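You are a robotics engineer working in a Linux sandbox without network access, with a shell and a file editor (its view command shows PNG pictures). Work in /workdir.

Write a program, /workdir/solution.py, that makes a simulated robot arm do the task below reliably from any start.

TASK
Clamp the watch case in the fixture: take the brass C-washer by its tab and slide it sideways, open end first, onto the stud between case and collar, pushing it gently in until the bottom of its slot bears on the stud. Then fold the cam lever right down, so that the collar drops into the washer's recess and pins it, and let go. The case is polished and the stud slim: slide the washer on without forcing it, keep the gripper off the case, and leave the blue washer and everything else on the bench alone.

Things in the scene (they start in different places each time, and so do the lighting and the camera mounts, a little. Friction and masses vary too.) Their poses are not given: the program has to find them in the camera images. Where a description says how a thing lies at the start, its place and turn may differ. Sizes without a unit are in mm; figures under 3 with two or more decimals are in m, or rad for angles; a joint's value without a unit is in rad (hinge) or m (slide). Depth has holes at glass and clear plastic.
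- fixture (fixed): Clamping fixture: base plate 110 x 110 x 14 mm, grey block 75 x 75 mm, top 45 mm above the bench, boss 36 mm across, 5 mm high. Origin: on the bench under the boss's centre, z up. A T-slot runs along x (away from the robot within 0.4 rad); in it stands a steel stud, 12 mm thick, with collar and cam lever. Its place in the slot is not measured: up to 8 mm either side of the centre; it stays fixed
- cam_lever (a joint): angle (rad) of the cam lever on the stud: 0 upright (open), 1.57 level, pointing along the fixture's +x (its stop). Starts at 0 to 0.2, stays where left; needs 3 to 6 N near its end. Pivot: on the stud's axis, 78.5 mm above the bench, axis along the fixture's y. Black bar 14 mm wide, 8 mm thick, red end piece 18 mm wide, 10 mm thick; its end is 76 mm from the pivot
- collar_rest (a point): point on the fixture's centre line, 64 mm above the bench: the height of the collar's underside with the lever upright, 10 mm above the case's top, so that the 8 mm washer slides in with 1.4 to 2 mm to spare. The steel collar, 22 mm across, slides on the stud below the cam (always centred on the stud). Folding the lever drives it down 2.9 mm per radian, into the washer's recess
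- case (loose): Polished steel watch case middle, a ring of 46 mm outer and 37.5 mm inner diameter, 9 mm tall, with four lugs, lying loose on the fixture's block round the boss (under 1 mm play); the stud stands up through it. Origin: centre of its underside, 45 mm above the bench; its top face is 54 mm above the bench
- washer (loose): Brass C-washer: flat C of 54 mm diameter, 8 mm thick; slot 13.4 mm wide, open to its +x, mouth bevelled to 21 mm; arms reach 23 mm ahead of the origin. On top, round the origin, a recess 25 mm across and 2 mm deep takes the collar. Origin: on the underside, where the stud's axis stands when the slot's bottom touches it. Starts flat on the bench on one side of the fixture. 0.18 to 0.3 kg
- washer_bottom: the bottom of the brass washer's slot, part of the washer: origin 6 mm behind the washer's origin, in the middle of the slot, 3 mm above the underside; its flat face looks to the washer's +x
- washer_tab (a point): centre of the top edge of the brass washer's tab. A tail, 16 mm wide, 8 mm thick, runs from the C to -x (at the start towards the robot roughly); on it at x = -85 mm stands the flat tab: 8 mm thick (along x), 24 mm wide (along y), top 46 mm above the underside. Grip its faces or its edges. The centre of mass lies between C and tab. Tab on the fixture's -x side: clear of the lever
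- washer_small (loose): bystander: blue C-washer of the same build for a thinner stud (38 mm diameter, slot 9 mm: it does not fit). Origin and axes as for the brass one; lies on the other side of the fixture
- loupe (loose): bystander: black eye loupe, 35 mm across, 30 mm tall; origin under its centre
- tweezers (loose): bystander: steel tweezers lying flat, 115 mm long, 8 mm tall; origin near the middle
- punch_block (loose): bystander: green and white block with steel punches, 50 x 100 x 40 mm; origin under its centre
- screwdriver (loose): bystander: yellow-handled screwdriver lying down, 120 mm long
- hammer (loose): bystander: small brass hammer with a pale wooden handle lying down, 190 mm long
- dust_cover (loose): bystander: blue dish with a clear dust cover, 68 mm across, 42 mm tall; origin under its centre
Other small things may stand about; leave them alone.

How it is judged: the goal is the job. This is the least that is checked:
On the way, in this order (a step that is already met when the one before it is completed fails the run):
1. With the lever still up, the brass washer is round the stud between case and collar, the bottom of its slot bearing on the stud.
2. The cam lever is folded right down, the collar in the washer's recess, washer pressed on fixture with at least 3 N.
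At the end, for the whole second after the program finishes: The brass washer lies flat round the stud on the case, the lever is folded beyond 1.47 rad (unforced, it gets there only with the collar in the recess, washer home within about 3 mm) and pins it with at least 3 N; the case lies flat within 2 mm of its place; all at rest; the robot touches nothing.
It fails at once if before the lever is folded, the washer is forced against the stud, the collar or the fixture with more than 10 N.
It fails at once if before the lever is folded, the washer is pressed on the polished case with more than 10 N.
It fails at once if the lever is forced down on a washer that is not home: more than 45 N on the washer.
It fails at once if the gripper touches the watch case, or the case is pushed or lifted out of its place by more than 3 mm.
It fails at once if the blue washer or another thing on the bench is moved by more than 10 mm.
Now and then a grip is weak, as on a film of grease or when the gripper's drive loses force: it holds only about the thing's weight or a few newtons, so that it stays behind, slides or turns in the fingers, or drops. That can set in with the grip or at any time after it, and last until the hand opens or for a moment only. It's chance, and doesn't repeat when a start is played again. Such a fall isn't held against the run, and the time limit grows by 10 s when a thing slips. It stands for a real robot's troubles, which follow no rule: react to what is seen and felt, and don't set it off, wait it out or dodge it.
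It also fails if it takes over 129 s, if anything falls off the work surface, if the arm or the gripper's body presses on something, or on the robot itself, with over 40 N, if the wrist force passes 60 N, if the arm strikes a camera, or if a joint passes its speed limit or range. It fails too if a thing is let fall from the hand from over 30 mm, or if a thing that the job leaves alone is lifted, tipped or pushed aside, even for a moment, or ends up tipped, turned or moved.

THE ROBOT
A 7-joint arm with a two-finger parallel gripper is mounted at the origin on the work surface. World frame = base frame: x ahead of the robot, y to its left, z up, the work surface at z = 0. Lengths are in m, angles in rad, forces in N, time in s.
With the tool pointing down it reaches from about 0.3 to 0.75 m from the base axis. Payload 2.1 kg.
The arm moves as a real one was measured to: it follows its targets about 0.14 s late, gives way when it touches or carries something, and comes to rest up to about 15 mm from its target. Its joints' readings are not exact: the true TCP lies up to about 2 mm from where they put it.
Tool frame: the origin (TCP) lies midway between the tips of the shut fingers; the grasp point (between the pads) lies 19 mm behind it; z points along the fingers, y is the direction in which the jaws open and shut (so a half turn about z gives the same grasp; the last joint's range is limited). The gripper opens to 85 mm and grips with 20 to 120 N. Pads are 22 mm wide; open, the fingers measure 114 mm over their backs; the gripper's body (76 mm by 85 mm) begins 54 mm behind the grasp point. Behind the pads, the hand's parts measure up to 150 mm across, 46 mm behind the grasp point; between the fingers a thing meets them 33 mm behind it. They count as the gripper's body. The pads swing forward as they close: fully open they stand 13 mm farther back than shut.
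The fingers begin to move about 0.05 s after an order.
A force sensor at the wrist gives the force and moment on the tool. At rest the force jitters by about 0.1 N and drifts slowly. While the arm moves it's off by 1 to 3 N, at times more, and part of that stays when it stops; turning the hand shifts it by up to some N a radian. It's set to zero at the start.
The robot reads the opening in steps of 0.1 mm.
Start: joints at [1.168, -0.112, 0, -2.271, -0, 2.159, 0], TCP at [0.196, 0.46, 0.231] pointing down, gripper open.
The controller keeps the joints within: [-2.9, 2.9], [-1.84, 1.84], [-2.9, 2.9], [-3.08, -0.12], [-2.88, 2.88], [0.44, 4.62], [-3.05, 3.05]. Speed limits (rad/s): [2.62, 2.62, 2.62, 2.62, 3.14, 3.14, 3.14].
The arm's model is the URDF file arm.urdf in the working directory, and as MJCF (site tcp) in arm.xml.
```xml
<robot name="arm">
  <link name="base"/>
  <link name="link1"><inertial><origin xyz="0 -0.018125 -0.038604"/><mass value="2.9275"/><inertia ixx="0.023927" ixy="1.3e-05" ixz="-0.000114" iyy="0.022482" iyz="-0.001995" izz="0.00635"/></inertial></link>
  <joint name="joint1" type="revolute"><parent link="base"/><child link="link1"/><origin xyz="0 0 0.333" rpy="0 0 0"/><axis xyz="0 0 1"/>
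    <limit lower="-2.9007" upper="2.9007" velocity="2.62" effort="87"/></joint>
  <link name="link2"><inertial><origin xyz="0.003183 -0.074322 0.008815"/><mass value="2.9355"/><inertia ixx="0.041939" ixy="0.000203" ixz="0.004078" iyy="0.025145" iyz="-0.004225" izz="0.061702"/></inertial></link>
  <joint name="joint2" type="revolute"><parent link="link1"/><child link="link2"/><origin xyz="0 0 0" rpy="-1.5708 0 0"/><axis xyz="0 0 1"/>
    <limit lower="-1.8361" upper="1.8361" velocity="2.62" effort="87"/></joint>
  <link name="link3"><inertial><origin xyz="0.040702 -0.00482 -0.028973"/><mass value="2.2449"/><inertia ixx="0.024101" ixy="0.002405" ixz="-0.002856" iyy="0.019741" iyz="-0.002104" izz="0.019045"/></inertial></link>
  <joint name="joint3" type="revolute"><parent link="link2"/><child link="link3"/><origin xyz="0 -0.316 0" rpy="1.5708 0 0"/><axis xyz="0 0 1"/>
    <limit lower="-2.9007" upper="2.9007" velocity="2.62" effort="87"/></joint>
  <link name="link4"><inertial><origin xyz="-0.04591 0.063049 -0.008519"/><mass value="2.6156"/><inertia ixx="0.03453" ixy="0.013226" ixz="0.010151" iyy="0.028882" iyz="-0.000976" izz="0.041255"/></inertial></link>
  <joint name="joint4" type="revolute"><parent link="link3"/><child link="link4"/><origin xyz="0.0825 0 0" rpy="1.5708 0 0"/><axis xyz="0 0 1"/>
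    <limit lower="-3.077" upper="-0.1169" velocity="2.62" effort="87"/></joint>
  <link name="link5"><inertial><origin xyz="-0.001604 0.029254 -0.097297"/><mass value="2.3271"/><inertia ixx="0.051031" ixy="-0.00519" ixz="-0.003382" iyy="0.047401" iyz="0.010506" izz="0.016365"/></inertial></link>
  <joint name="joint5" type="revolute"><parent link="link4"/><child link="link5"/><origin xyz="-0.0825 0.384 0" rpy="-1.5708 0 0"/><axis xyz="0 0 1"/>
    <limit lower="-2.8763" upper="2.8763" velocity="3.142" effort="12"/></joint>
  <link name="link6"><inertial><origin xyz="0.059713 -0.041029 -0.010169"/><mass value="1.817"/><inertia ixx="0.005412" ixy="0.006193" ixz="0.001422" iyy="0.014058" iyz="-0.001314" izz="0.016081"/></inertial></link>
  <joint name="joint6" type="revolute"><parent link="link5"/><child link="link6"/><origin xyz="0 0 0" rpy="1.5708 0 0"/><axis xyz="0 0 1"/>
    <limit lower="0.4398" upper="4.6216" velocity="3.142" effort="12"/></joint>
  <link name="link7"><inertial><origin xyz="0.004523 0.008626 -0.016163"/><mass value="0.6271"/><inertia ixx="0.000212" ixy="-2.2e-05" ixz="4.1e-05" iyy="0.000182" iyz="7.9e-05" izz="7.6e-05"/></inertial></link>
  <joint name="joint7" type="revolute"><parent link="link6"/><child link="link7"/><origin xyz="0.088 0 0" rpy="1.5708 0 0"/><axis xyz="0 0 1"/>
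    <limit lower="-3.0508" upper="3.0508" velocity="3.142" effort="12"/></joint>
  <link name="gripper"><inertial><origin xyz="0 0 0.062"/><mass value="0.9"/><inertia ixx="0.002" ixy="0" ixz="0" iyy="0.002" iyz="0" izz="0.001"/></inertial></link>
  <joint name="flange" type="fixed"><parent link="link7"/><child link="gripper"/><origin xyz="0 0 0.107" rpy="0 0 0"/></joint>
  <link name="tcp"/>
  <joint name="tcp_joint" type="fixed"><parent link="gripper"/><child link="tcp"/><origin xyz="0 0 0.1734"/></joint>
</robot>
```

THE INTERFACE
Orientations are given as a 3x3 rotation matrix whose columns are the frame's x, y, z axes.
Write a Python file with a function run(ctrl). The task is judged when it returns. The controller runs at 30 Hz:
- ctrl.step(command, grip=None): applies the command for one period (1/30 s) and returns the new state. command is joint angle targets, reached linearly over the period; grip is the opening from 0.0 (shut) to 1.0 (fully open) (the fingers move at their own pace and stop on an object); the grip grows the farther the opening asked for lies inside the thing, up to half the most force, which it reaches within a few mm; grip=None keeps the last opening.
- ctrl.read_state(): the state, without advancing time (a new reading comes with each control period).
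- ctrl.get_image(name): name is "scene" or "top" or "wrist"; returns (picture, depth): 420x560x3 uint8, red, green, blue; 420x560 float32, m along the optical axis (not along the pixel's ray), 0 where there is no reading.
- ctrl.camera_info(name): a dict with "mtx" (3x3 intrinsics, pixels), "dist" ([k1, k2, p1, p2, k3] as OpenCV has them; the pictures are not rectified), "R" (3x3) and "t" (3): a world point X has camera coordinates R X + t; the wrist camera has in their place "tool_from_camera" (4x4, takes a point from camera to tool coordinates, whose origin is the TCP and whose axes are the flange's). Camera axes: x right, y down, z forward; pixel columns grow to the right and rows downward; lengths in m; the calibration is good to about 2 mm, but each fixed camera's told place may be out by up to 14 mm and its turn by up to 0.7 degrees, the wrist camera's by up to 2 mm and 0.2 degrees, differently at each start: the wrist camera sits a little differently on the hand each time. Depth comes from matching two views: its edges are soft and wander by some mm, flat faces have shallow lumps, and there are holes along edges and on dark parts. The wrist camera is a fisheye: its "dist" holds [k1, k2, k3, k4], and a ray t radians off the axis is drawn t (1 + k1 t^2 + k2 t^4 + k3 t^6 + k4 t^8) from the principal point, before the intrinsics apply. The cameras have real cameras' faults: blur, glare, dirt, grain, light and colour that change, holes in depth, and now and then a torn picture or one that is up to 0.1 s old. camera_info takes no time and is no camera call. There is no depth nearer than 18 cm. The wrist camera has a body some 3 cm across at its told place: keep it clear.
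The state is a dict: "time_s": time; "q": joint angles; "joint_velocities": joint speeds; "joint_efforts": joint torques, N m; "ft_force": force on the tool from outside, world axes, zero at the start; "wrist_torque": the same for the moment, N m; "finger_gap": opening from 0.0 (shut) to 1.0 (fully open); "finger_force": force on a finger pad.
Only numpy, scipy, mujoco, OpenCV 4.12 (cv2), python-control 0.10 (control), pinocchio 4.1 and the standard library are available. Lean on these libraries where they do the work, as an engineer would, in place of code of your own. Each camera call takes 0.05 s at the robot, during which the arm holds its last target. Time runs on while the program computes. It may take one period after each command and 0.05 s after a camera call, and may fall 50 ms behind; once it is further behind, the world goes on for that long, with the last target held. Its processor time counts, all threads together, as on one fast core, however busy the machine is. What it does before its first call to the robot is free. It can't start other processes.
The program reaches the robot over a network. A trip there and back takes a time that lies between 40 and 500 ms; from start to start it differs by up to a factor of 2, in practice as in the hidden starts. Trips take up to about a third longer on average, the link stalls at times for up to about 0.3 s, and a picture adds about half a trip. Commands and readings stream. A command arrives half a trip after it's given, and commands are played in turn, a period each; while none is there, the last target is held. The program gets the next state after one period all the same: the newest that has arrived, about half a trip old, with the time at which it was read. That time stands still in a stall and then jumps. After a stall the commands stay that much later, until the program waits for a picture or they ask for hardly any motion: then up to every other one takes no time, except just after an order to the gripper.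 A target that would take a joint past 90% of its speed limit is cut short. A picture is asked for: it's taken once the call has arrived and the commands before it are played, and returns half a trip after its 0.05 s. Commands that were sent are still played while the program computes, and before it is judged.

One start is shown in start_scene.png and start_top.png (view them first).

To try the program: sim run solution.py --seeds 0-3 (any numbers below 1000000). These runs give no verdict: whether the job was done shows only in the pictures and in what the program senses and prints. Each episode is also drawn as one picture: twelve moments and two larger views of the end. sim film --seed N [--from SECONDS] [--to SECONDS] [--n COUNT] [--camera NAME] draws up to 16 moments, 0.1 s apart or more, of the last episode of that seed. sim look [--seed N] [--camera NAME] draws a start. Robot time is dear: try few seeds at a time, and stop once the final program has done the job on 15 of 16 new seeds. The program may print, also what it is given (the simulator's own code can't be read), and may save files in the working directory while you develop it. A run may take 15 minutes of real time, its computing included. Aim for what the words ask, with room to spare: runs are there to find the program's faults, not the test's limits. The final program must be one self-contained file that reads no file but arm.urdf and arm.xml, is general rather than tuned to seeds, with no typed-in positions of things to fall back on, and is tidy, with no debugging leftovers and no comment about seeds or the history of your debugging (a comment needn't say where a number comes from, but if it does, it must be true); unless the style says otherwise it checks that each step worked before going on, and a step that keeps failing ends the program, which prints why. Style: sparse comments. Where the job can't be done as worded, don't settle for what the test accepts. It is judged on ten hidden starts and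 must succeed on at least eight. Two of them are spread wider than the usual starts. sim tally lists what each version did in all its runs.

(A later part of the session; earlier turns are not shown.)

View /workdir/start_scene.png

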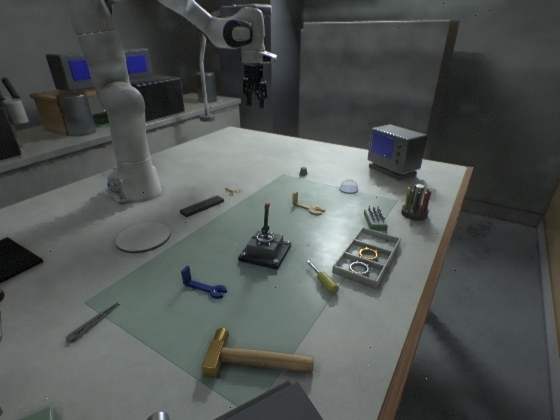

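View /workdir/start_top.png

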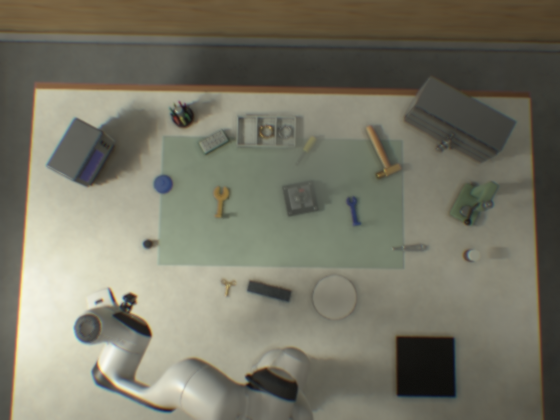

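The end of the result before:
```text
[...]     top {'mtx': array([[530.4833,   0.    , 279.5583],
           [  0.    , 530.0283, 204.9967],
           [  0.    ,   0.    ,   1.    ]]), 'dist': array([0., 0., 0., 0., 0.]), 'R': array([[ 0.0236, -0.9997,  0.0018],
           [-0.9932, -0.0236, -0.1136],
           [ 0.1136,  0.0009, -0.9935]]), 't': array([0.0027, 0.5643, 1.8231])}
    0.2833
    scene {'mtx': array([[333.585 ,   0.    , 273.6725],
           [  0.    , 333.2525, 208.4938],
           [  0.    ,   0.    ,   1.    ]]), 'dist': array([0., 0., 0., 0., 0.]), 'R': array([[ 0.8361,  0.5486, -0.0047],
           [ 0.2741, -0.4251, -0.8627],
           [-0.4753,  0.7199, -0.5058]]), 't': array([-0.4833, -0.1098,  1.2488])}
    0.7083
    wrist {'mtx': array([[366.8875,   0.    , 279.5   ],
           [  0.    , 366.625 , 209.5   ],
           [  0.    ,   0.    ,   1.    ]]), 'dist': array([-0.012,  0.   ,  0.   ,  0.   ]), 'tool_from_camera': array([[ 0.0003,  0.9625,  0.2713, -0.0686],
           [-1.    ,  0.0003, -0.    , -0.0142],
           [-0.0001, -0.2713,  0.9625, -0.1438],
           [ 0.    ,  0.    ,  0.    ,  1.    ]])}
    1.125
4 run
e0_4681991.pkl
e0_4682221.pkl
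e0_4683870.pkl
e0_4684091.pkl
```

```bash
cd /workdir; cat > dev/v0.py <<'E'
import pickle,glob,numpy as np,cv2
import matplotlib; matplotlib.use('Agg'); import matplotlib.pyplot as plt
fs=sorted(glob.glob('data/e0_*'))
fig,ax=plt.subplots(4,3,figsize=(20,16))
for i,f in enumerate(fs):
    o=pickle.load(open(f,'rb'))
    for c in ['top','scene']:
        (im,d),ci=o[c]
        v,u=np.mgrid[:420,:560]; K=ci['mtx']
        P=np.stack([(u-K[0,2])/K[0,0]*d,(v-K[1,2])/K[1,1]*d,d],-1)
        W=(P-ci['t'])@ci['R']; z=np.where(d>0,W[...,2],np.nan)
        if c=='top':
            ax[i,0].imshow(im[110:300,130:430]); ax[i,1].imshow(z[110:300,130:430],vmin=-.03,vmax=.08)
        else: ax[i,2].imshow(z[140:400,80:460],vmin=-.03,vmax=.08)
plt.tight_layout(); plt.savefig('data/v.png',dpi=80)
E
python dev/v0.py
```

View /workdir/data/v.png

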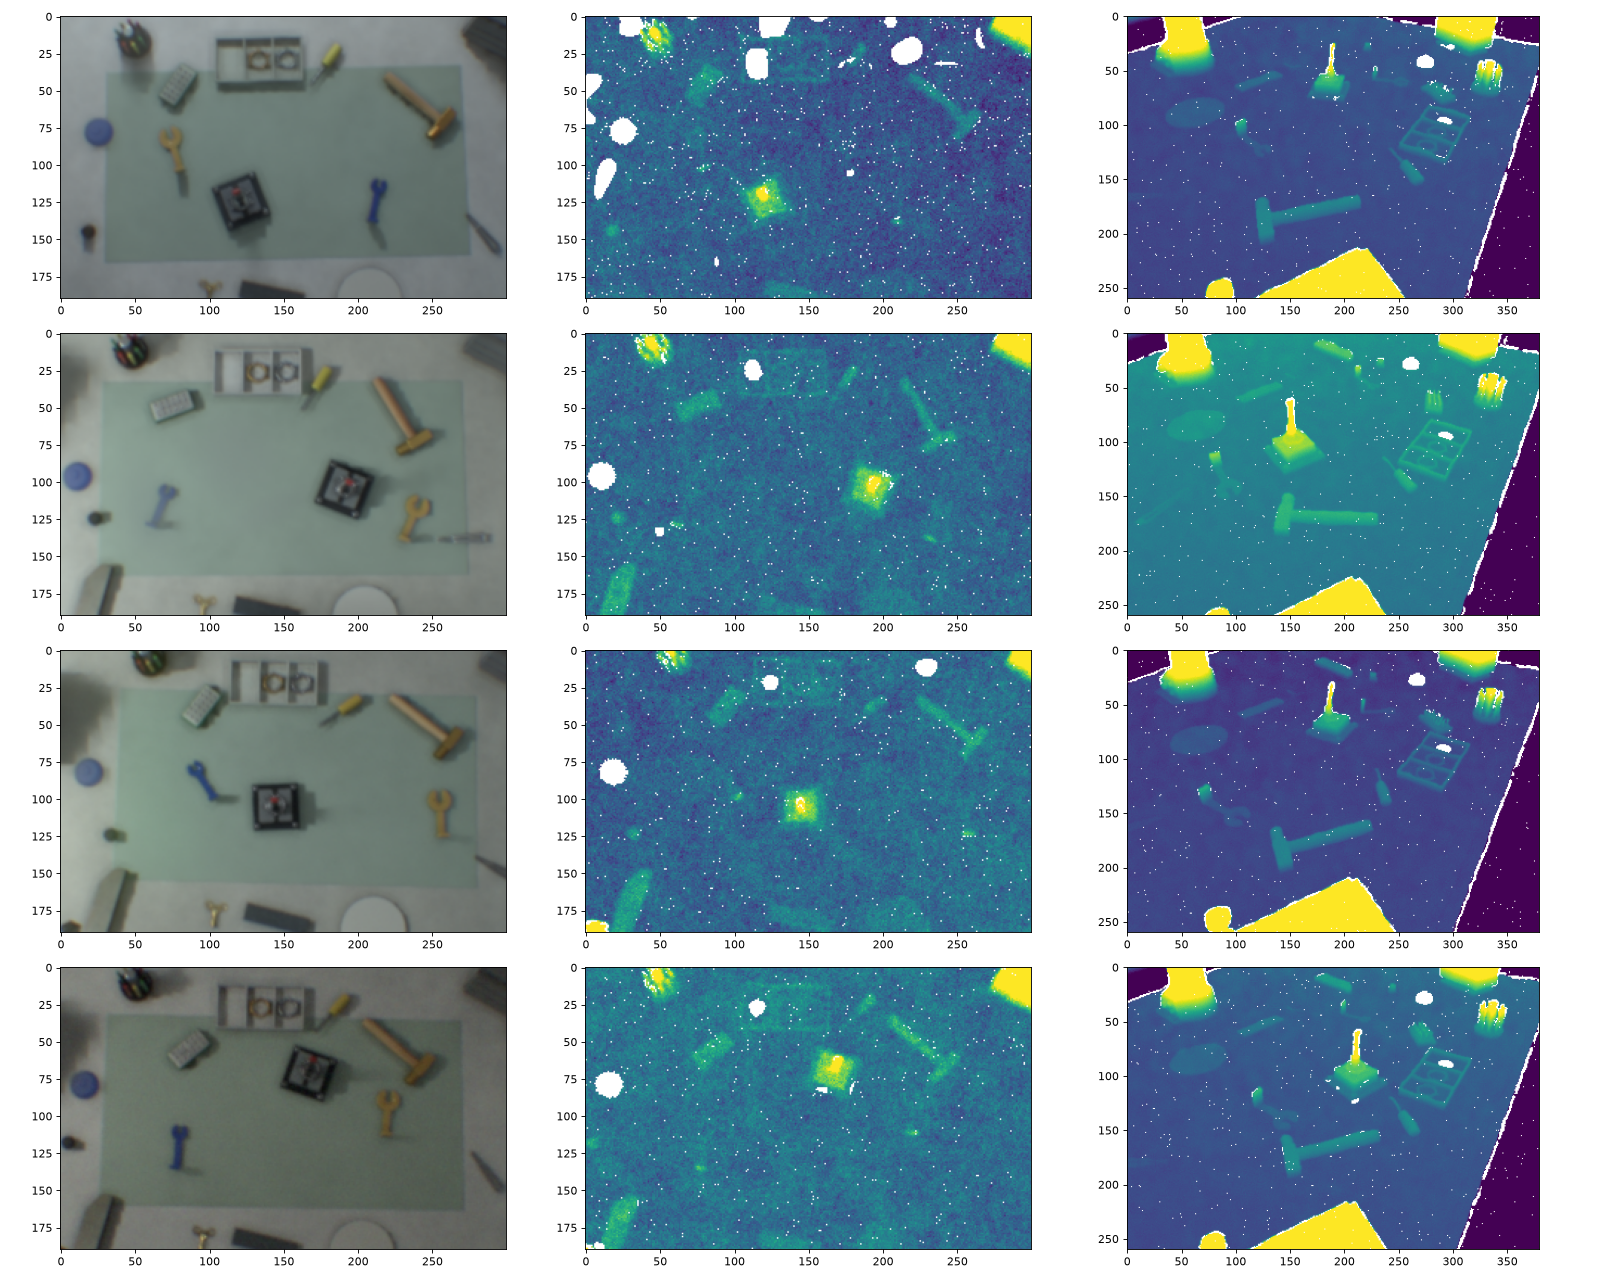

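```bash
cd /workdir; cat > dev/lib0.py <<'E'
import numpy as np, cv2, mujoco
from scipy import ndimage
from scipy.spatial.transform import Rotation as Rot
DT=1/30
M=mujoco.MjModel.from_xml_path('arm.xml'); D=mujoco.MjData(M)
def fk(q):
    D.qpos[:]=q; mujoco.mj_kinematics(M,D)
    T=np.eye(4); T[:3,:3]=D.site_xmat[0].reshape(3,3); T[:3,3]=D.site_xpos[0]; return T
def jac(q):
    fk(q); mujoco.mj_comPos(M,D); J=np.zeros((6,7)); mujoco.mj_jacSite(M,D,J[:3],J[3:],0); return J
def err(T,G): return np.r_[G[:3,3]-T[:3,3],Rot.from_matrix(G[:3,:3]@T[:3,:3].T).as_rotvec()]
def ik(G,q,n=30):
    q=q.copy(); free=[0,1,3,4,5,6]
    for _ in range(n):
        e=err(fk(q),G)
        if np.abs(e).max()<1e-6: break
        J=jac(q)[:,free]; dq=np.linalg.solve(J.T@J+1e-5*np.eye(6),J.T@e)
        q[free]+=dq/max(1,np.abs(dq).max()/.3)
    return q
def down(p,yaw,tilt=0):
    T=np.eye(4); T[:3,:3]=Rot.from_euler('ZXY',[yaw,np.pi,tilt]).as_matrix(); T[:3,3]=p; return T
def washer_mask(res,half,yaw):
    n=int(half/res); a,b=np.mgrid[-n:n+1,-n:n+1]*res
    x=a*np.cos(yaw)+b*np.sin(yaw)-.03; y=-a*np.sin(yaw)+b*np.cos(yaw)
    c=(np.hypot(x,y)<.027)&(x<.023)&~((x>-.006)&(abs(y)<.0067))
    return (c|((x<-.01)&(x>-.089)&(abs(y)<.008))|((abs(x+.085)<.004)&(abs(y)<.012))).astype(np.float32)
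def coarse(im,d,ci):
    res=.002; xs=np.arange(.22,.86,res); ys=np.arange(-.55,.55,res)
    K=ci['mtx']; v,u=np.mgrid[:420,:560]
    W=(np.stack([(u-K[0,2])/K[0,0]*d,(v-K[1,2])/K[1,1]*d,d],-1)-ci['t'])@ci['R']
    ok=(d>0)&(W[...,0]>.2)&(W[...,0]<.8)&(abs(W[...,1])<.5)
    A=np.dstack([W[...,:2],np.ones_like(d)]); sel=ok&(abs(W[...,2]-np.median(W[...,2][ok]))<.025)
    for _ in range(3):
        pl=np.linalg.lstsq(A[sel],W[...,2][sel],rcond=None)[0]; h=W[...,2]-A@pl; sel=ok&(abs(h)<.012)
    def maps(z):
        X,Y=np.meshgrid(xs,ys,indexing='ij'); P=np.dstack([X,Y,pl[0]*X+pl[1]*Y+pl[2]+z])@ci['R'].T+ci['t']
        return (P[...,0]/P[...,2]*K[0,0]+K[0,2]).astype('f4'),(P[...,1]/P[...,2]*K[1,1]+K[1,2]).astype('f4')
    w=cv2.GaussianBlur((d>0).astype('f4'),(0,0),1)
    H=cv2.remap((cv2.GaussianBlur((np.clip(h,-.02,.08)*(d>0)).astype('f4'),(0,0),1)/np.maximum(w,.05)),*maps(.04),cv2.INTER_LINEAR)
    best=[]
    n=45; a,b=np.mgrid[-n:n+1,-n:n+1]*res
    for yaw in np.arange(-.75,.76,.1):
        x=a*np.cos(yaw)+b*np.sin(yaw); y=-a*np.sin(yaw)+b*np.cos(yaw); r=np.maximum(abs(x),abs(y))
        t=cv2.GaussianBlur(((r<.055)*.014+(r<.0375)*.031+(r<.015)*.03).astype('f4'),(0,0),2)
        s=cv2.matchTemplate(H,t,cv2.TM_SQDIFF)/(t*t).sum(); i,j=np.unravel_index(s.argmin(),s.shape); best.append((s[i,j],xs[i+n],ys[j+n],yaw))
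    fx=min(best)
    f=im.astype('f4')+4; Yl=(f[...,0]-f[...,2])/f.sum(-1)
    Yl=cv2.remap(Yl,*maps(.008),cv2.INTER_LINEAR); best=[]
    for yaw in np.arange(-1.6,1.6,.1):
        t=cv2.GaussianBlur(washer_mask(res,.076,yaw)*0+washer_t(res,yaw),(0,0),1.7); n=t.shape[0]//2
        s=cv2.matchTemplate(Yl,t,cv2.TM_CCOEFF_NORMED); i,j=np.unravel_index(s.argmax(),s.shape)
        best.append((s[i,j],xs[i+n]+.03*np.cos(yaw),ys[j+n]+.03*np.sin(yaw),yaw))
    return fx,max(best)
def washer_t(res,yaw): return washer_mask(res,.076,yaw)
class Arm:
    def __init__(s,c): s.c=c; s.s=c.read_state(); s.q=s.s['q'].copy(); s.log=[]
    def step(s,q,g=None):
        s.q=q.copy(); s.s=s.c.step(q,g); s.log.append((s.q,s.s)); return s.s
    def goq(s,q,T=None):
        q0=s.q.copy(); T=T or max(.5,np.abs(q-q0).max()/.9); n=int(T/DT)
        for i in range(1,n+1):
            u=i/n; s.step(q0+(q-q0)*(u**3*(10-15*u+6*u*u)))
    def line(s,G,T):
        A=fk(s.q); e=err(A,G); n=int(T/DT)
        for i in range(1,n+1):
            u=i/n; u=u**3*(10-15*u+6*u*u); B=A.copy(); B[:3,3]+=u*e[:3]; B[:3,:3]=Rot.from_rotvec(u*e[3:]).as_matrix()@A[:3,:3]; s.step(ik(B,s.q))
    def wait(s,T,g=None):
        for i in range(int(T/DT)): s.step(s.q,g)
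    def snap(s,name='wrist'):
        im,d=s.c.get_image(name); s.step(s.q); return dict(im=im,d=d,q=s.s['q'],T=fk(s.s['q']),ci=s.c.camera_info(name),k=len(s.log))
E
sed -i 's/+b\*np.sin(yaw)-.03;/+b*np.sin(yaw)-.03;/' dev/lib0.py
cat > dev/t0.py <<'E'
exec(open('dev/lib0.py').read())
import glob,pickle,time
for f in sorted(glob.glob('data/e0_*')):
    (im,d),ci=pickle.load(open(f,'rb'))['top']; t=time.time(); print(np.round(coarse(im,d,ci),3),time.time()-t)
E
python dev/t0.py
```

```text
[[0.051 0.478 0.132 0.35 ]
 [0.984 0.631 0.299 0.3  ]] 0.5125875473022461
[[ 0.056  0.554 -0.144 -0.35 ]
 [ 0.972  0.512 -0.31  -0.4  ]] 0.3409693241119385
[[ 0.038  0.526  0.028  0.05 ]
 [ 0.976  0.554 -0.353  0.1  ]] 0.3502309322357178
[[ 0.063  0.688 -0.054 -0.35 ]
 [ 0.941  0.622 -0.245 -0.1  ]] 0.3500683307647705
```

```bash
cd /workdir; cat dev/lib0.py > dev/e1.py; cat >> dev/e1.py <<'E'
import pickle
def run(ctrl):
    np.set_printoptions(precision=4,suppress=True)
    a=Arm(ctrl); im,d=ctrl.get_image('top'); fx,w=coarse(im,d,ctrl.camera_info('top')); print(fx,w)
    shots=[]
    def view(o,p,z,yaw,tilt=0):
        c,s=np.cos(o[3]),np.sin(o[3]); G=down([o[1]+c*p[0]-s*p[1],o[2]+s*p[0]+c*p[1],z],o[3]+yaw,tilt)
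        if shots and len(shots)!=5: a.line(G,1.8)
        else: a.goq(ik(G,a.q))
        a.wait(1.0); shots.append(a.snap()); print(err(shots[-1]['T'],G))
    h=-np.pi/2
    view(fx,(-.03,0),.21,h)
    view(fx,(-.11,0),.13,h)
    view(fx,(-.11,0),.085,h)
    view(fx,(-.09,-.10),.11,h)
    view(fx,(-.09,-.0),.2,0)
    view(w,(-.04,-.03),.15,h)
    view(w,(-.05,-.03),.08,h)
    view(w,(-.085,0),.07,h)
    a.wait(1,.35); shots.append(a.snap())
    a.wait(1,0); shots.append(a.snap())
    pickle.dump(dict(shots=shots,log=a.log,fx=fx,w=w),open('data/e1_%03d.pkl'%(fx[1]*1000),'wb'))
E
sim run dev/e1.py --seeds 0-2; cat > dev/v1.py <<'E'
import pickle,sys,numpy as np,cv2
o=pickle.load(open(sys.argv[1],'rb')); S=o['shots']; idx=eval(sys.argv[2]) if len(sys.argv)>2 else range(len(S))
ims=[S[i]['im'] for i in idx]
while len(ims)%3: ims.append(ims[0]*0)
cv2.imwrite(sys.argv[3] if len(sys.argv)>3 else 'data/v.png',np.vstack([np.hstack(ims[i:i+3]) for i in range(0,len(ims),3)])[...,::-1])
E
ls data
```

```text
seed 0: ran (30.59 s, 0.42 s of it while the program computed)
  peaks (forces smoothed over 0.04 s; joint_speed as a share of its limit): {'wrist_N': 2.1, 'joint_speed': 0.56}
  printed:
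    (np.float32(0.056238078), np.float64(0.5540000000000003), np.float64(-0.14399999999999968), np.float64(-0.3500000000000001)) (np.float32(0.9723591), np.float64(0.5116318298200868), np.float64(-0.3096825502692593), np.float64(-0.399999999999999))
    [ 0.0071 -0.0004  0.0025 -0.0027 -0.0111 -0.0175]
    [-0.0027  0.0048  0.0074 -0.0055 -0.0216 -0.015 ]
    [ 0.0022  0.0037 -0.0007 -0.003  -0.0121 -0.0149]
    [-0.0011 -0.0029  0.0066  0.0018  0.0037  0.01  ]
    [-0.0027  0.0023  0.0096  0.0004  0.0009  0.0139]
    [ 0.0052 -0.0022  0.0032 -0.0051 -0.0084 -0.0178]
    [ 0.0004 -0.0013 -0.     -0.0065 -0.011  -0.0179]
    [-0.0018  0.0046  0.0081 -0.0099 -0.0154 -0.0162]
seed 1: ran (30.69 s, 0.48 s of it while the program computed)
  peaks (forces smoothed over 0.04 s; joint_speed as a share of its limit): {'wrist_N': 1.66, 'joint_speed': 0.53}
  printed:
    (np.float32(0.0509586), np.float64(0.4780000000000002), np.float64(0.13200000000000056), np.float64(0.34999999999999964)) (np.float32(0.98423105), np.float64(0.6306600946737685), np.float64(0.2988656061998409), np.float64(0.3000000000000016))
    [-0.0041  0.0014  0.0059  0.0041 -0.0232 -0.0163]
    [-0.0021 -0.002   0.0065  0.0036 -0.0256 -0.0063]
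    [ 0.002  -0.0007 -0.0014  0.001  -0.0114 -0.006 ]
    [ 0.0033 -0.0015  0.0012 -0.0016  0.0102  0.0113]
    [-0.0031  0.0018  0.0091  0.0003 -0.0012  0.015 ]
    [ 0.001   0.0045  0.0037 -0.0026  0.0058 -0.0163]
    [-0.0004  0.0049  0.0003  0.0047 -0.0118 -0.0155]
    [-0.0056  0.0023  0.0078  0.0063 -0.0136 -0.0155]
seed 2: ran (31.42 s, 0.39 s of it while the program computed)
  peaks (forces smoothed over 0.04 s; joint_speed as a share of its limit): {'wrist_N': 2.5, 'joint_speed': 0.52}
  printed:
    (np.float32(0.06250395), np.float64(0.6880000000000004), np.float64(-0.053999999999999604), np.float64(-0.3500000000000001)) (np.float32(0.9406187), np.float64(0.6218501249583411), np.float64(-0.2449950024994046), np.float64(-0.09999999999999876))
    [ 0.0029  0.0023  0.0039  0.0031  0.0061 -0.0173]
    [-0.0044  0.0041  0.0075 -0.0005 -0.017  -0.0158]
    [ 0.0015  0.0039 -0.     -0.0003 -0.0127 -0.0158]
    [-0.0061 -0.001   0.0092  0.0009  0.0033  0.0111]
    [-0.0027  0.0018  0.0089 -0.0003  0.0044  0.0137]
    [ 0.0051 -0.0002  0.0041 -0.0038 -0.0087 -0.0173]
    [ 0.0004 -0.0017  0.0004 -0.0051 -0.0114 -0.0174]
    [-0.0027  0.0047  0.008  -0.0062 -0.0143 -0.0163]
seed 0 drawn, picture: /workdir/pics/film_7_0.png
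seed 1 drawn, picture: /workdir/pics/film_7_1.png
seed 2 drawn, picture: /workdir/pics/film_7_2.png
3 run
e0_4681991.pkl
e0_4682221.pkl
e0_4683870.pkl
e0_4684091.pkl
e1_478.pkl
e1_554.pkl
e1_688.pkl
v.png
```

```bash
cd /workdir; python dev/v1.py data/e1_554.pkl "range(9)" data/a.png;  python dev/v1.py data/e1_688.pkl "[0,1,2,3,4,5,6,7,9]" data/b.png
```

View /workdir/data/a.png

View /workdir/data/b.png

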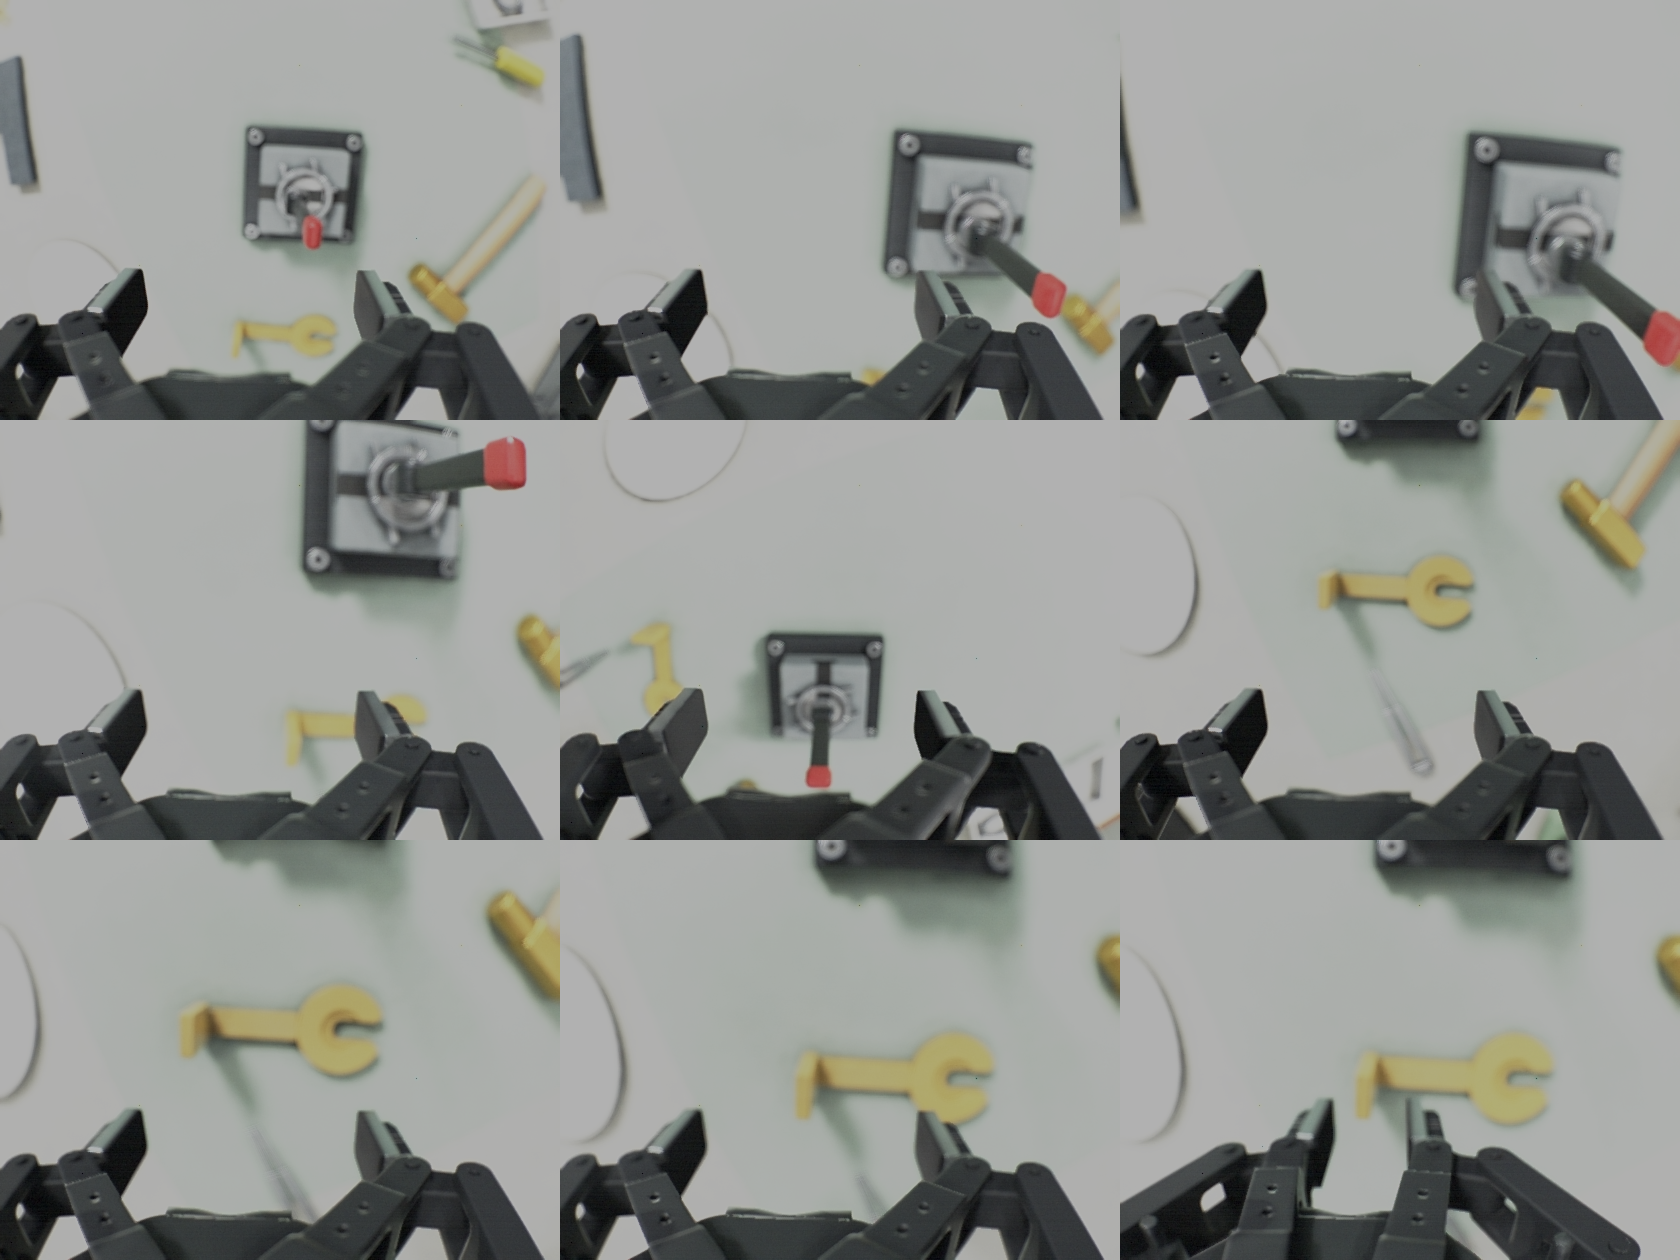

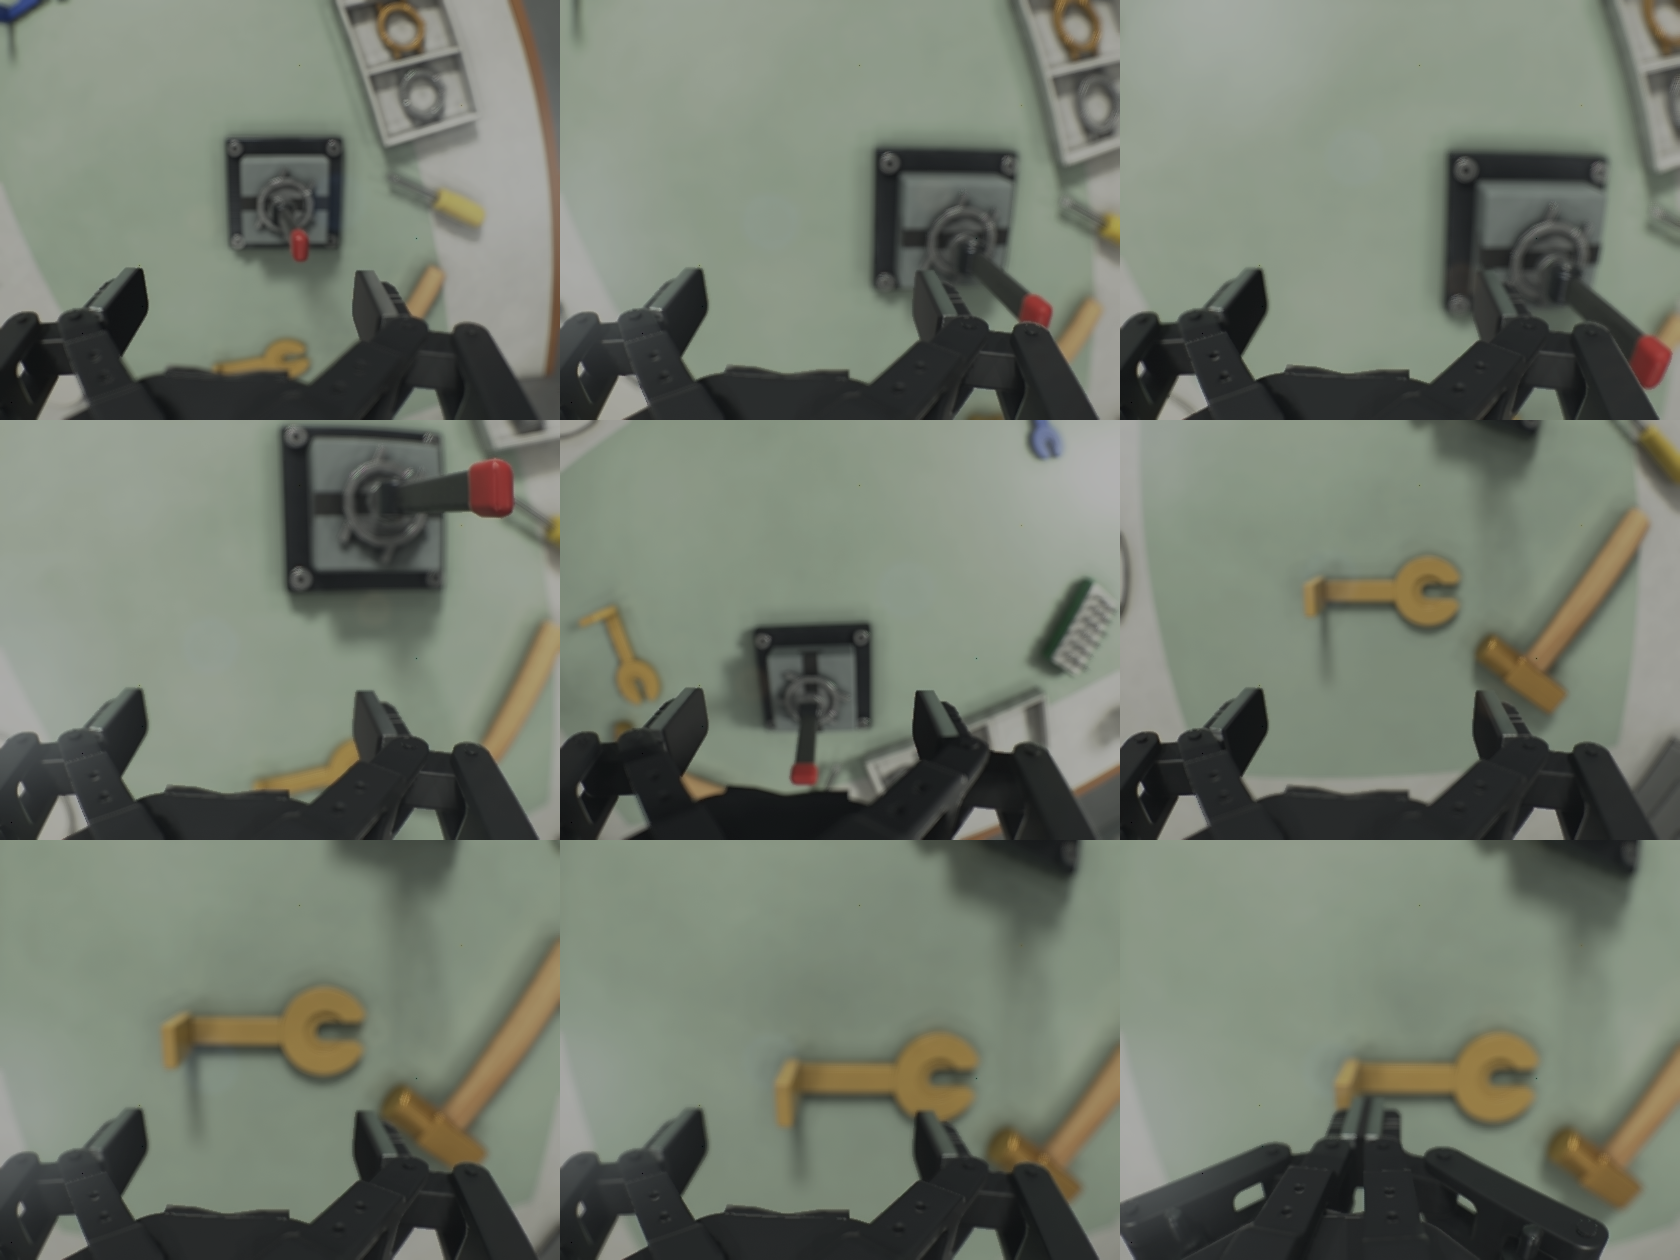

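```bash
cd /workdir; cat > dev/a1.py <<'E'
exec(open('dev/lib0.py').read())
import pickle,sys
import matplotlib; matplotlib.use('Agg'); import matplotlib.pyplot as plt
o=pickle.load(open(sys.argv[1],'rb')); L=o['log']
qc=np.array([l[0] for l in L]); g=lambda k:np.array([l[1][k] for l in L])
q=g('q'); t=g('time_s'); tau=g('joint_efforts'); v=g('joint_velocities')
G=[]
for x in q:
    D.qpos[:]=x; D.qvel[:]=0; mujoco.mj_forward(M,D); G.append(D.qfrc_bias.copy())
G=np.array(G)
fig,ax=plt.subplots(8,2,figsize=(20,18))
for j in range(7):
    ax[j,0].plot(qc[:,j]-q[:,j]); ax[j,0].set_ylim(-.03,.03); ax[j,0].grid(); ax[j,0].twinx().plot(qc[:,j],'r',lw=.5)
    ax[j,1].plot(tau[:,j]-G[:,j]); ax[j,1].grid()
ax[7,0].plot(g('ft_force')); ax[7,1].plot(g('wrist_torque'))
plt.tight_layout(); plt.savefig('data/v.png',dpi=80)
np.set_printoptions(precision=4,suppress=True,linewidth=150)
ks=[s['k']-1 for s in o['shots']]
for k in ks: print(qc[k]-q[k], tau[k]-G[k])
for j in range(7): print(j,np.polyfit((qc-q)[ks,j],(tau-G)[ks,j],1))
print(np.diff(t)[:80])
E
python dev/a1.py data/e1_554.pkl
```

View /workdir/data/v.png

```text
[-0.0071  0.0087  0.0096  0.0151 -0.      0.005   0.02  ] [-0.2573 -0.3001  0.5054  1.5468  0.1636  0.6058  0.3837]
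[ 0.0067 -0.0381  0.002  -0.0293 -0.      0.0134  0.0238] [ 0.8261 -2.7653  0.6444 -0.2273  0.1773  0.6108  0.3868]
[ 0.0067 -0.0009  0.002  -0.0078 -0.      0.0194  0.0237] [ 0.7925 -0.0184  0.6316 -0.1981  0.1672  0.6162  0.3764]
[-0.0085 -0.0116  0.002   0.008  -0.     -0.0237 -0.0164] [-0.7723 -1.5341 -0.3536  1.3532 -0.1172 -0.3741 -0.3958]
[ 0.0052 -0.0227 -0.0018  0.0019 -0.     -0.0255 -0.0105] [ 0.7294 -2.5047  0.4431  1.3872 -0.1157 -0.4332 -0.3862]
[-0.002   0.0035  0.0039  0.0119 -0.      0.0013  0.0196] [-0.1184 -0.7608  0.1359  1.4951  0.2111  0.4579  0.4042]
[-0.0057 -0.0039  0.0039 -0.0097 -0.      0.0186  0.0159] [-0.7273 -0.2456 -0.3309 -0.1711  0.222   0.6038  0.3601]
[ 0.005  -0.0357  0.0006 -0.0315 -0.      0.0142  0.0218] [ 0.5642 -2.7724  0.3727 -0.3492  0.1918  0.6147  0.3875]
[ 0.005  -0.0357  0.0006 -0.0315 -0.      0.0141  0.0218] [ 0.561  -2.7573  0.3688 -0.356   0.1911  0.6062  0.3945]
[ 0.005  -0.0357  0.0006 -0.0315 -0.      0.0141  0.0218] [ 0.5644 -2.7592  0.3651 -0.3578  0.1711  0.6107  0.3909]
0 [98.6638  0.1152]
1 [61.7292 -0.5798]
2 [-8.5458  0.2982]
3 [42.2004  0.8527]
4 [-16505.262      -0.1262]
5 [24.5374  0.267 ]
6 [21.845  -0.0786]
[0.0417 0.025  0.025  0.05   0.025  0.0416 0.0167 0.05   0.0167 0.0416 0.0334 0.0333 0.0167 0.05   0.025  0.0333 0.025  0.0583 0.0167 0.05   0.0333
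 0.025  0.0334 0.0416 0.025  0.0334 0.0333 0.0417 0.0166 0.05   0.0334 0.025  0.0416 0.0334 0.0333 0.0333 0.025  0.0417 0.0333 0.025  0.0417 0.0333
 0.0334 0.0166 0.0417 0.0417 0.025  0.0333 0.0333 0.025  0.0417 0.0417 0.025  0.0416 0.0334 0.025  0.0416 0.0334 0.025  0.0333 0.0417 0.0333 0.025
 0.025  0.05   0.025  0.0333 0.0417 0.0333 0.0334 0.025  0.0333 0.0333 0.0417 0.0333 0.0334 0.0333 0.025  0.0417 0.025 ]
```

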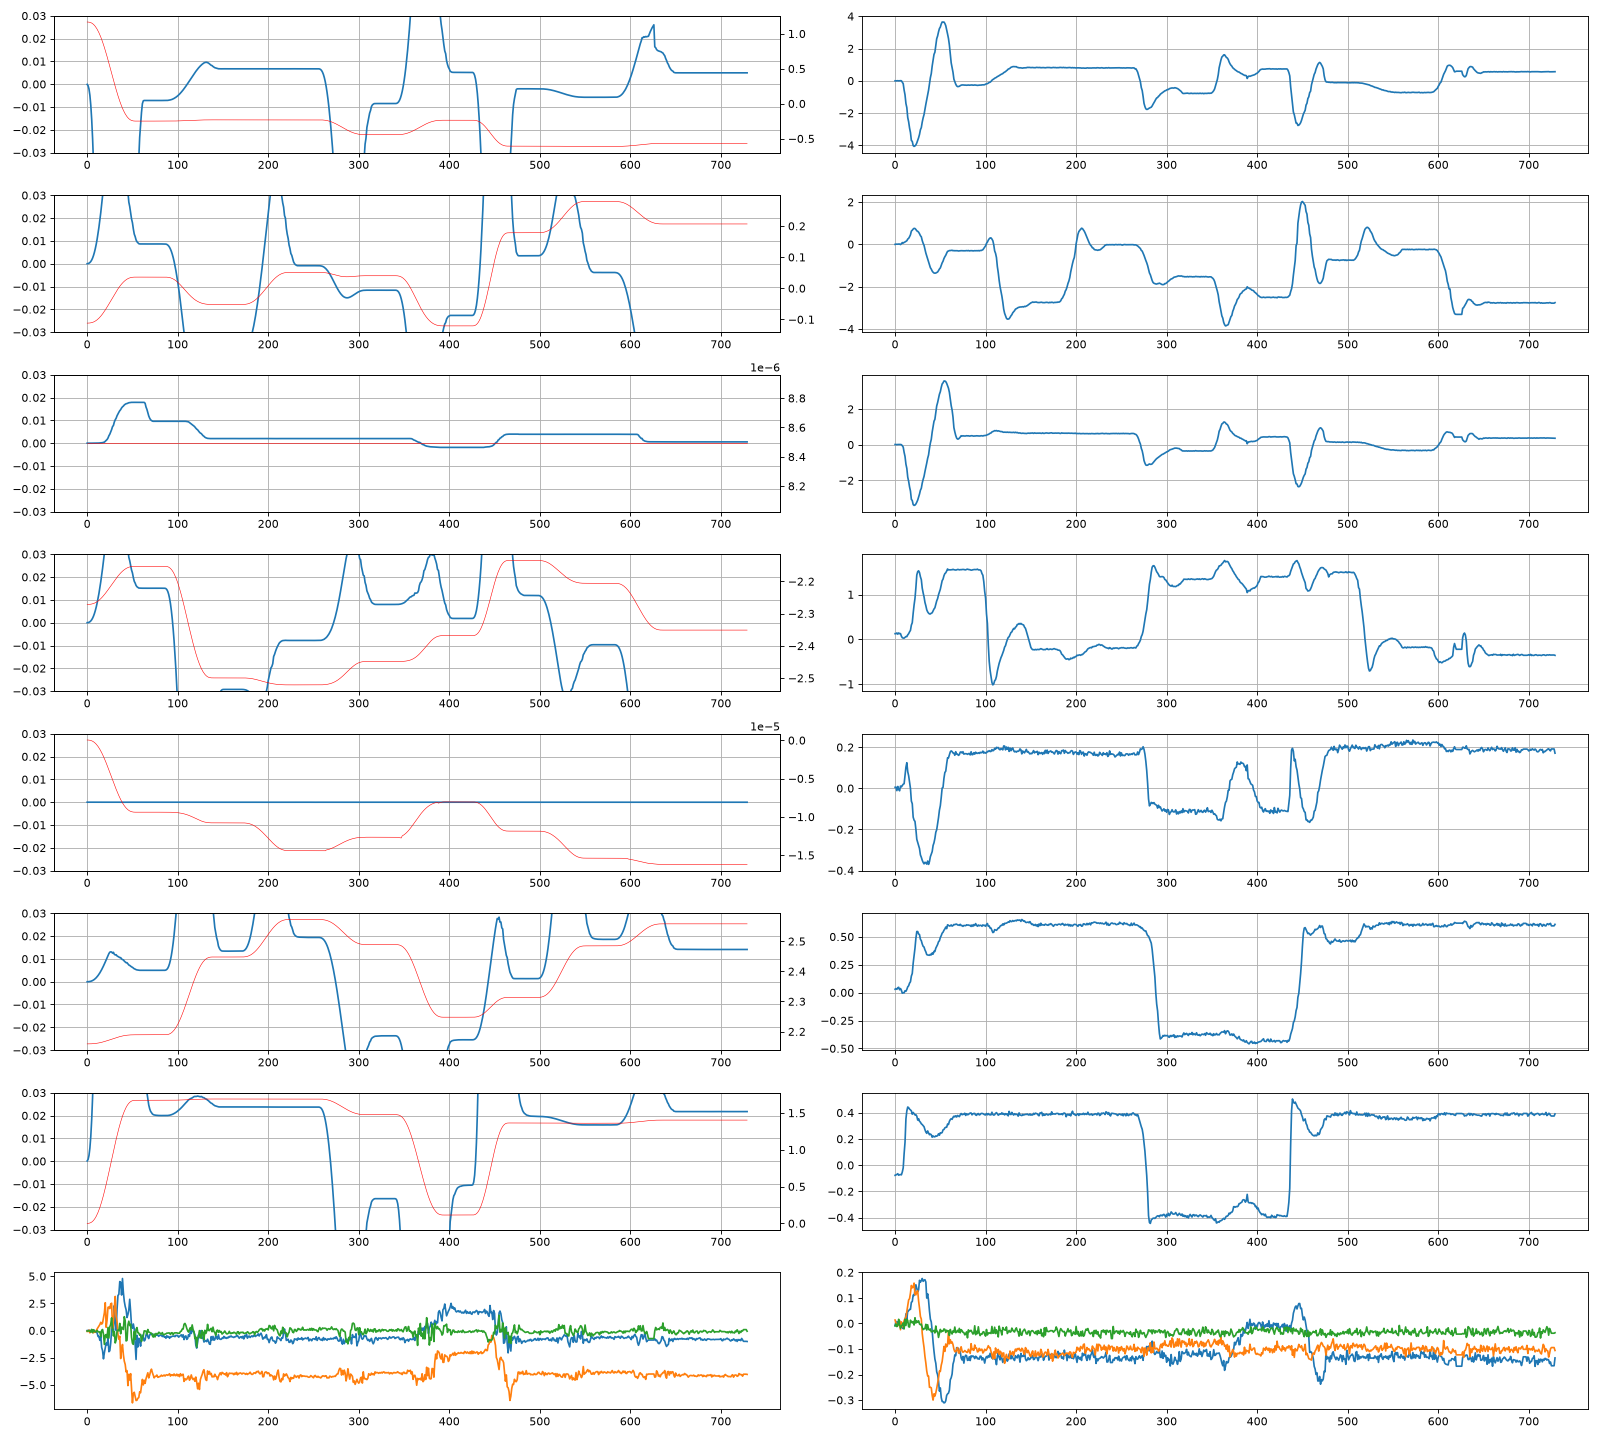

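```bash
cd /workdir; cat > dev/a2.py <<'E'
exec(open('dev/lib0.py').read())
import pickle,sys,glob
np.set_printoptions(precision=3,suppress=True,linewidth=170)
def grav(x):
    D.qpos[:]=x; D.qvel[:]=0; mujoco.mj_forward(M,D); return D.qfrc_bias.copy()
for f in sorted(glob.glob('data/e1_*')):
  o=pickle.load(open(f,'rb')); L=o['log']
  for off in [0,-.1734]:
    A=[];b=[]
    for s in o['shots'][:8]:
        k=s['k']-1; qc=L[k][0]; q=L[k][1]['q']; tau=np.mean([L[i][1]['joint_efforts'] for i in range(k-4,k+1)],0)-grav(q)
        J=jac(q); r=fk(q)[:3,2]*off; Jv=J[:3]+np.cross(J[3:].T,r).T; e=qc-q
        A.append(np.c_[np.diag(e),Jv.T@Jv@e,J[3:].T@J[3:]@e,np.eye(7)]); b.append(tau)
    A=np.vstack(A); b=np.concatenate(b); x=np.linalg.lstsq(A,b,rcond=1e-5)[0]; print(f,off,x,np.std(A@x-b))
import matplotlib; matplotlib.use('Agg'); import matplotlib.pyplot as plt
fig,ax=plt.subplots(3,7,figsize=(24,12))
for r,f in enumerate(sorted(glob.glob('data/e1_*'))):
    L=pickle.load(open(f,'rb'))['log'][90:]; g=lambda k:np.array([l[1][k] for l in L])
    q=g('q');v=g('joint_velocities');t=g('time_s');tau=g('joint_efforts')
    from scipy.signal import savgol_filter
    tt=np.arange(t[0],t[-1],1/30); f_=lambda a:np.stack([np.interp(tt,t,a[:,j]) for j in range(7)],1)
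    q,v,tau=f_(q),f_(v),f_(tau); acc=savgol_filter(v,7,2,deriv=1,delta=1/30,axis=0); R=[]
    for i in range(len(q)):
        D.qpos[:]=q[i];D.qvel[:]=v[i];D.qacc[:]=acc[i]; mujoco.mj_inverse(M,D); R.append(tau[i]-D.qfrc_inverse)
    R=np.array(R)
    for j in range(7): ax[r,j].plot(v[:,j],R[:,j],'.',ms=3); ax[r,j].set_xlim(-.3,.3); ax[r,j].grid()
plt.tight_layout(); plt.savefig('data/v.png',dpi=75)
E
python dev/a2.py
```

View /workdir/data/v.png

```text
data/e1_478.pkl 0 [ 40.532  40.75   59.461  29.299  -0.084  24.838  11.232 376.851  13.414   0.048   0.122  -0.064  -0.056  -0.084  -0.016  -0.077] 0.10712439680709201
data/e1_478.pkl -0.1734 [ 40.587  29.8    52.657  25.289  -0.043  24.697   9.756 395.301  15.256   0.01    0.033  -0.019   0.046  -0.001   0.001  -0.074] 0.011282570690009685
data/e1_554.pkl 0 [ 54.422  48.623  27.313  25.562  -0.055  23.357  15.828 307.878   7.546  -0.016   0.049   0.035   0.029   0.006   0.022  -0.073] 0.13513295532409245
data/e1_554.pkl -0.1734 [ 39.907  30.168  49.852  24.762  -0.063  24.892   9.754 399.005  15.27    0.002   0.043  -0.008   0.038  -0.001   0.001  -0.072] 0.007943367964815724
data/e1_688.pkl 0 [ 58.232  49.753  19.345  22.764  -0.048  25.12   17.368 323.039   6.217  -0.05   -0.016  -0.046   0.114  -0.01    0.09   -0.08 ] 0.14070943983476486
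data/e1_688.pkl -0.1734 [ 38.691  30.29   51.181  24.804  -0.041  24.896   9.802 399.482  15.209   0.003   0.035  -0.038   0.027   0.002   0.001  -0.072] 0.005415363176636482
```

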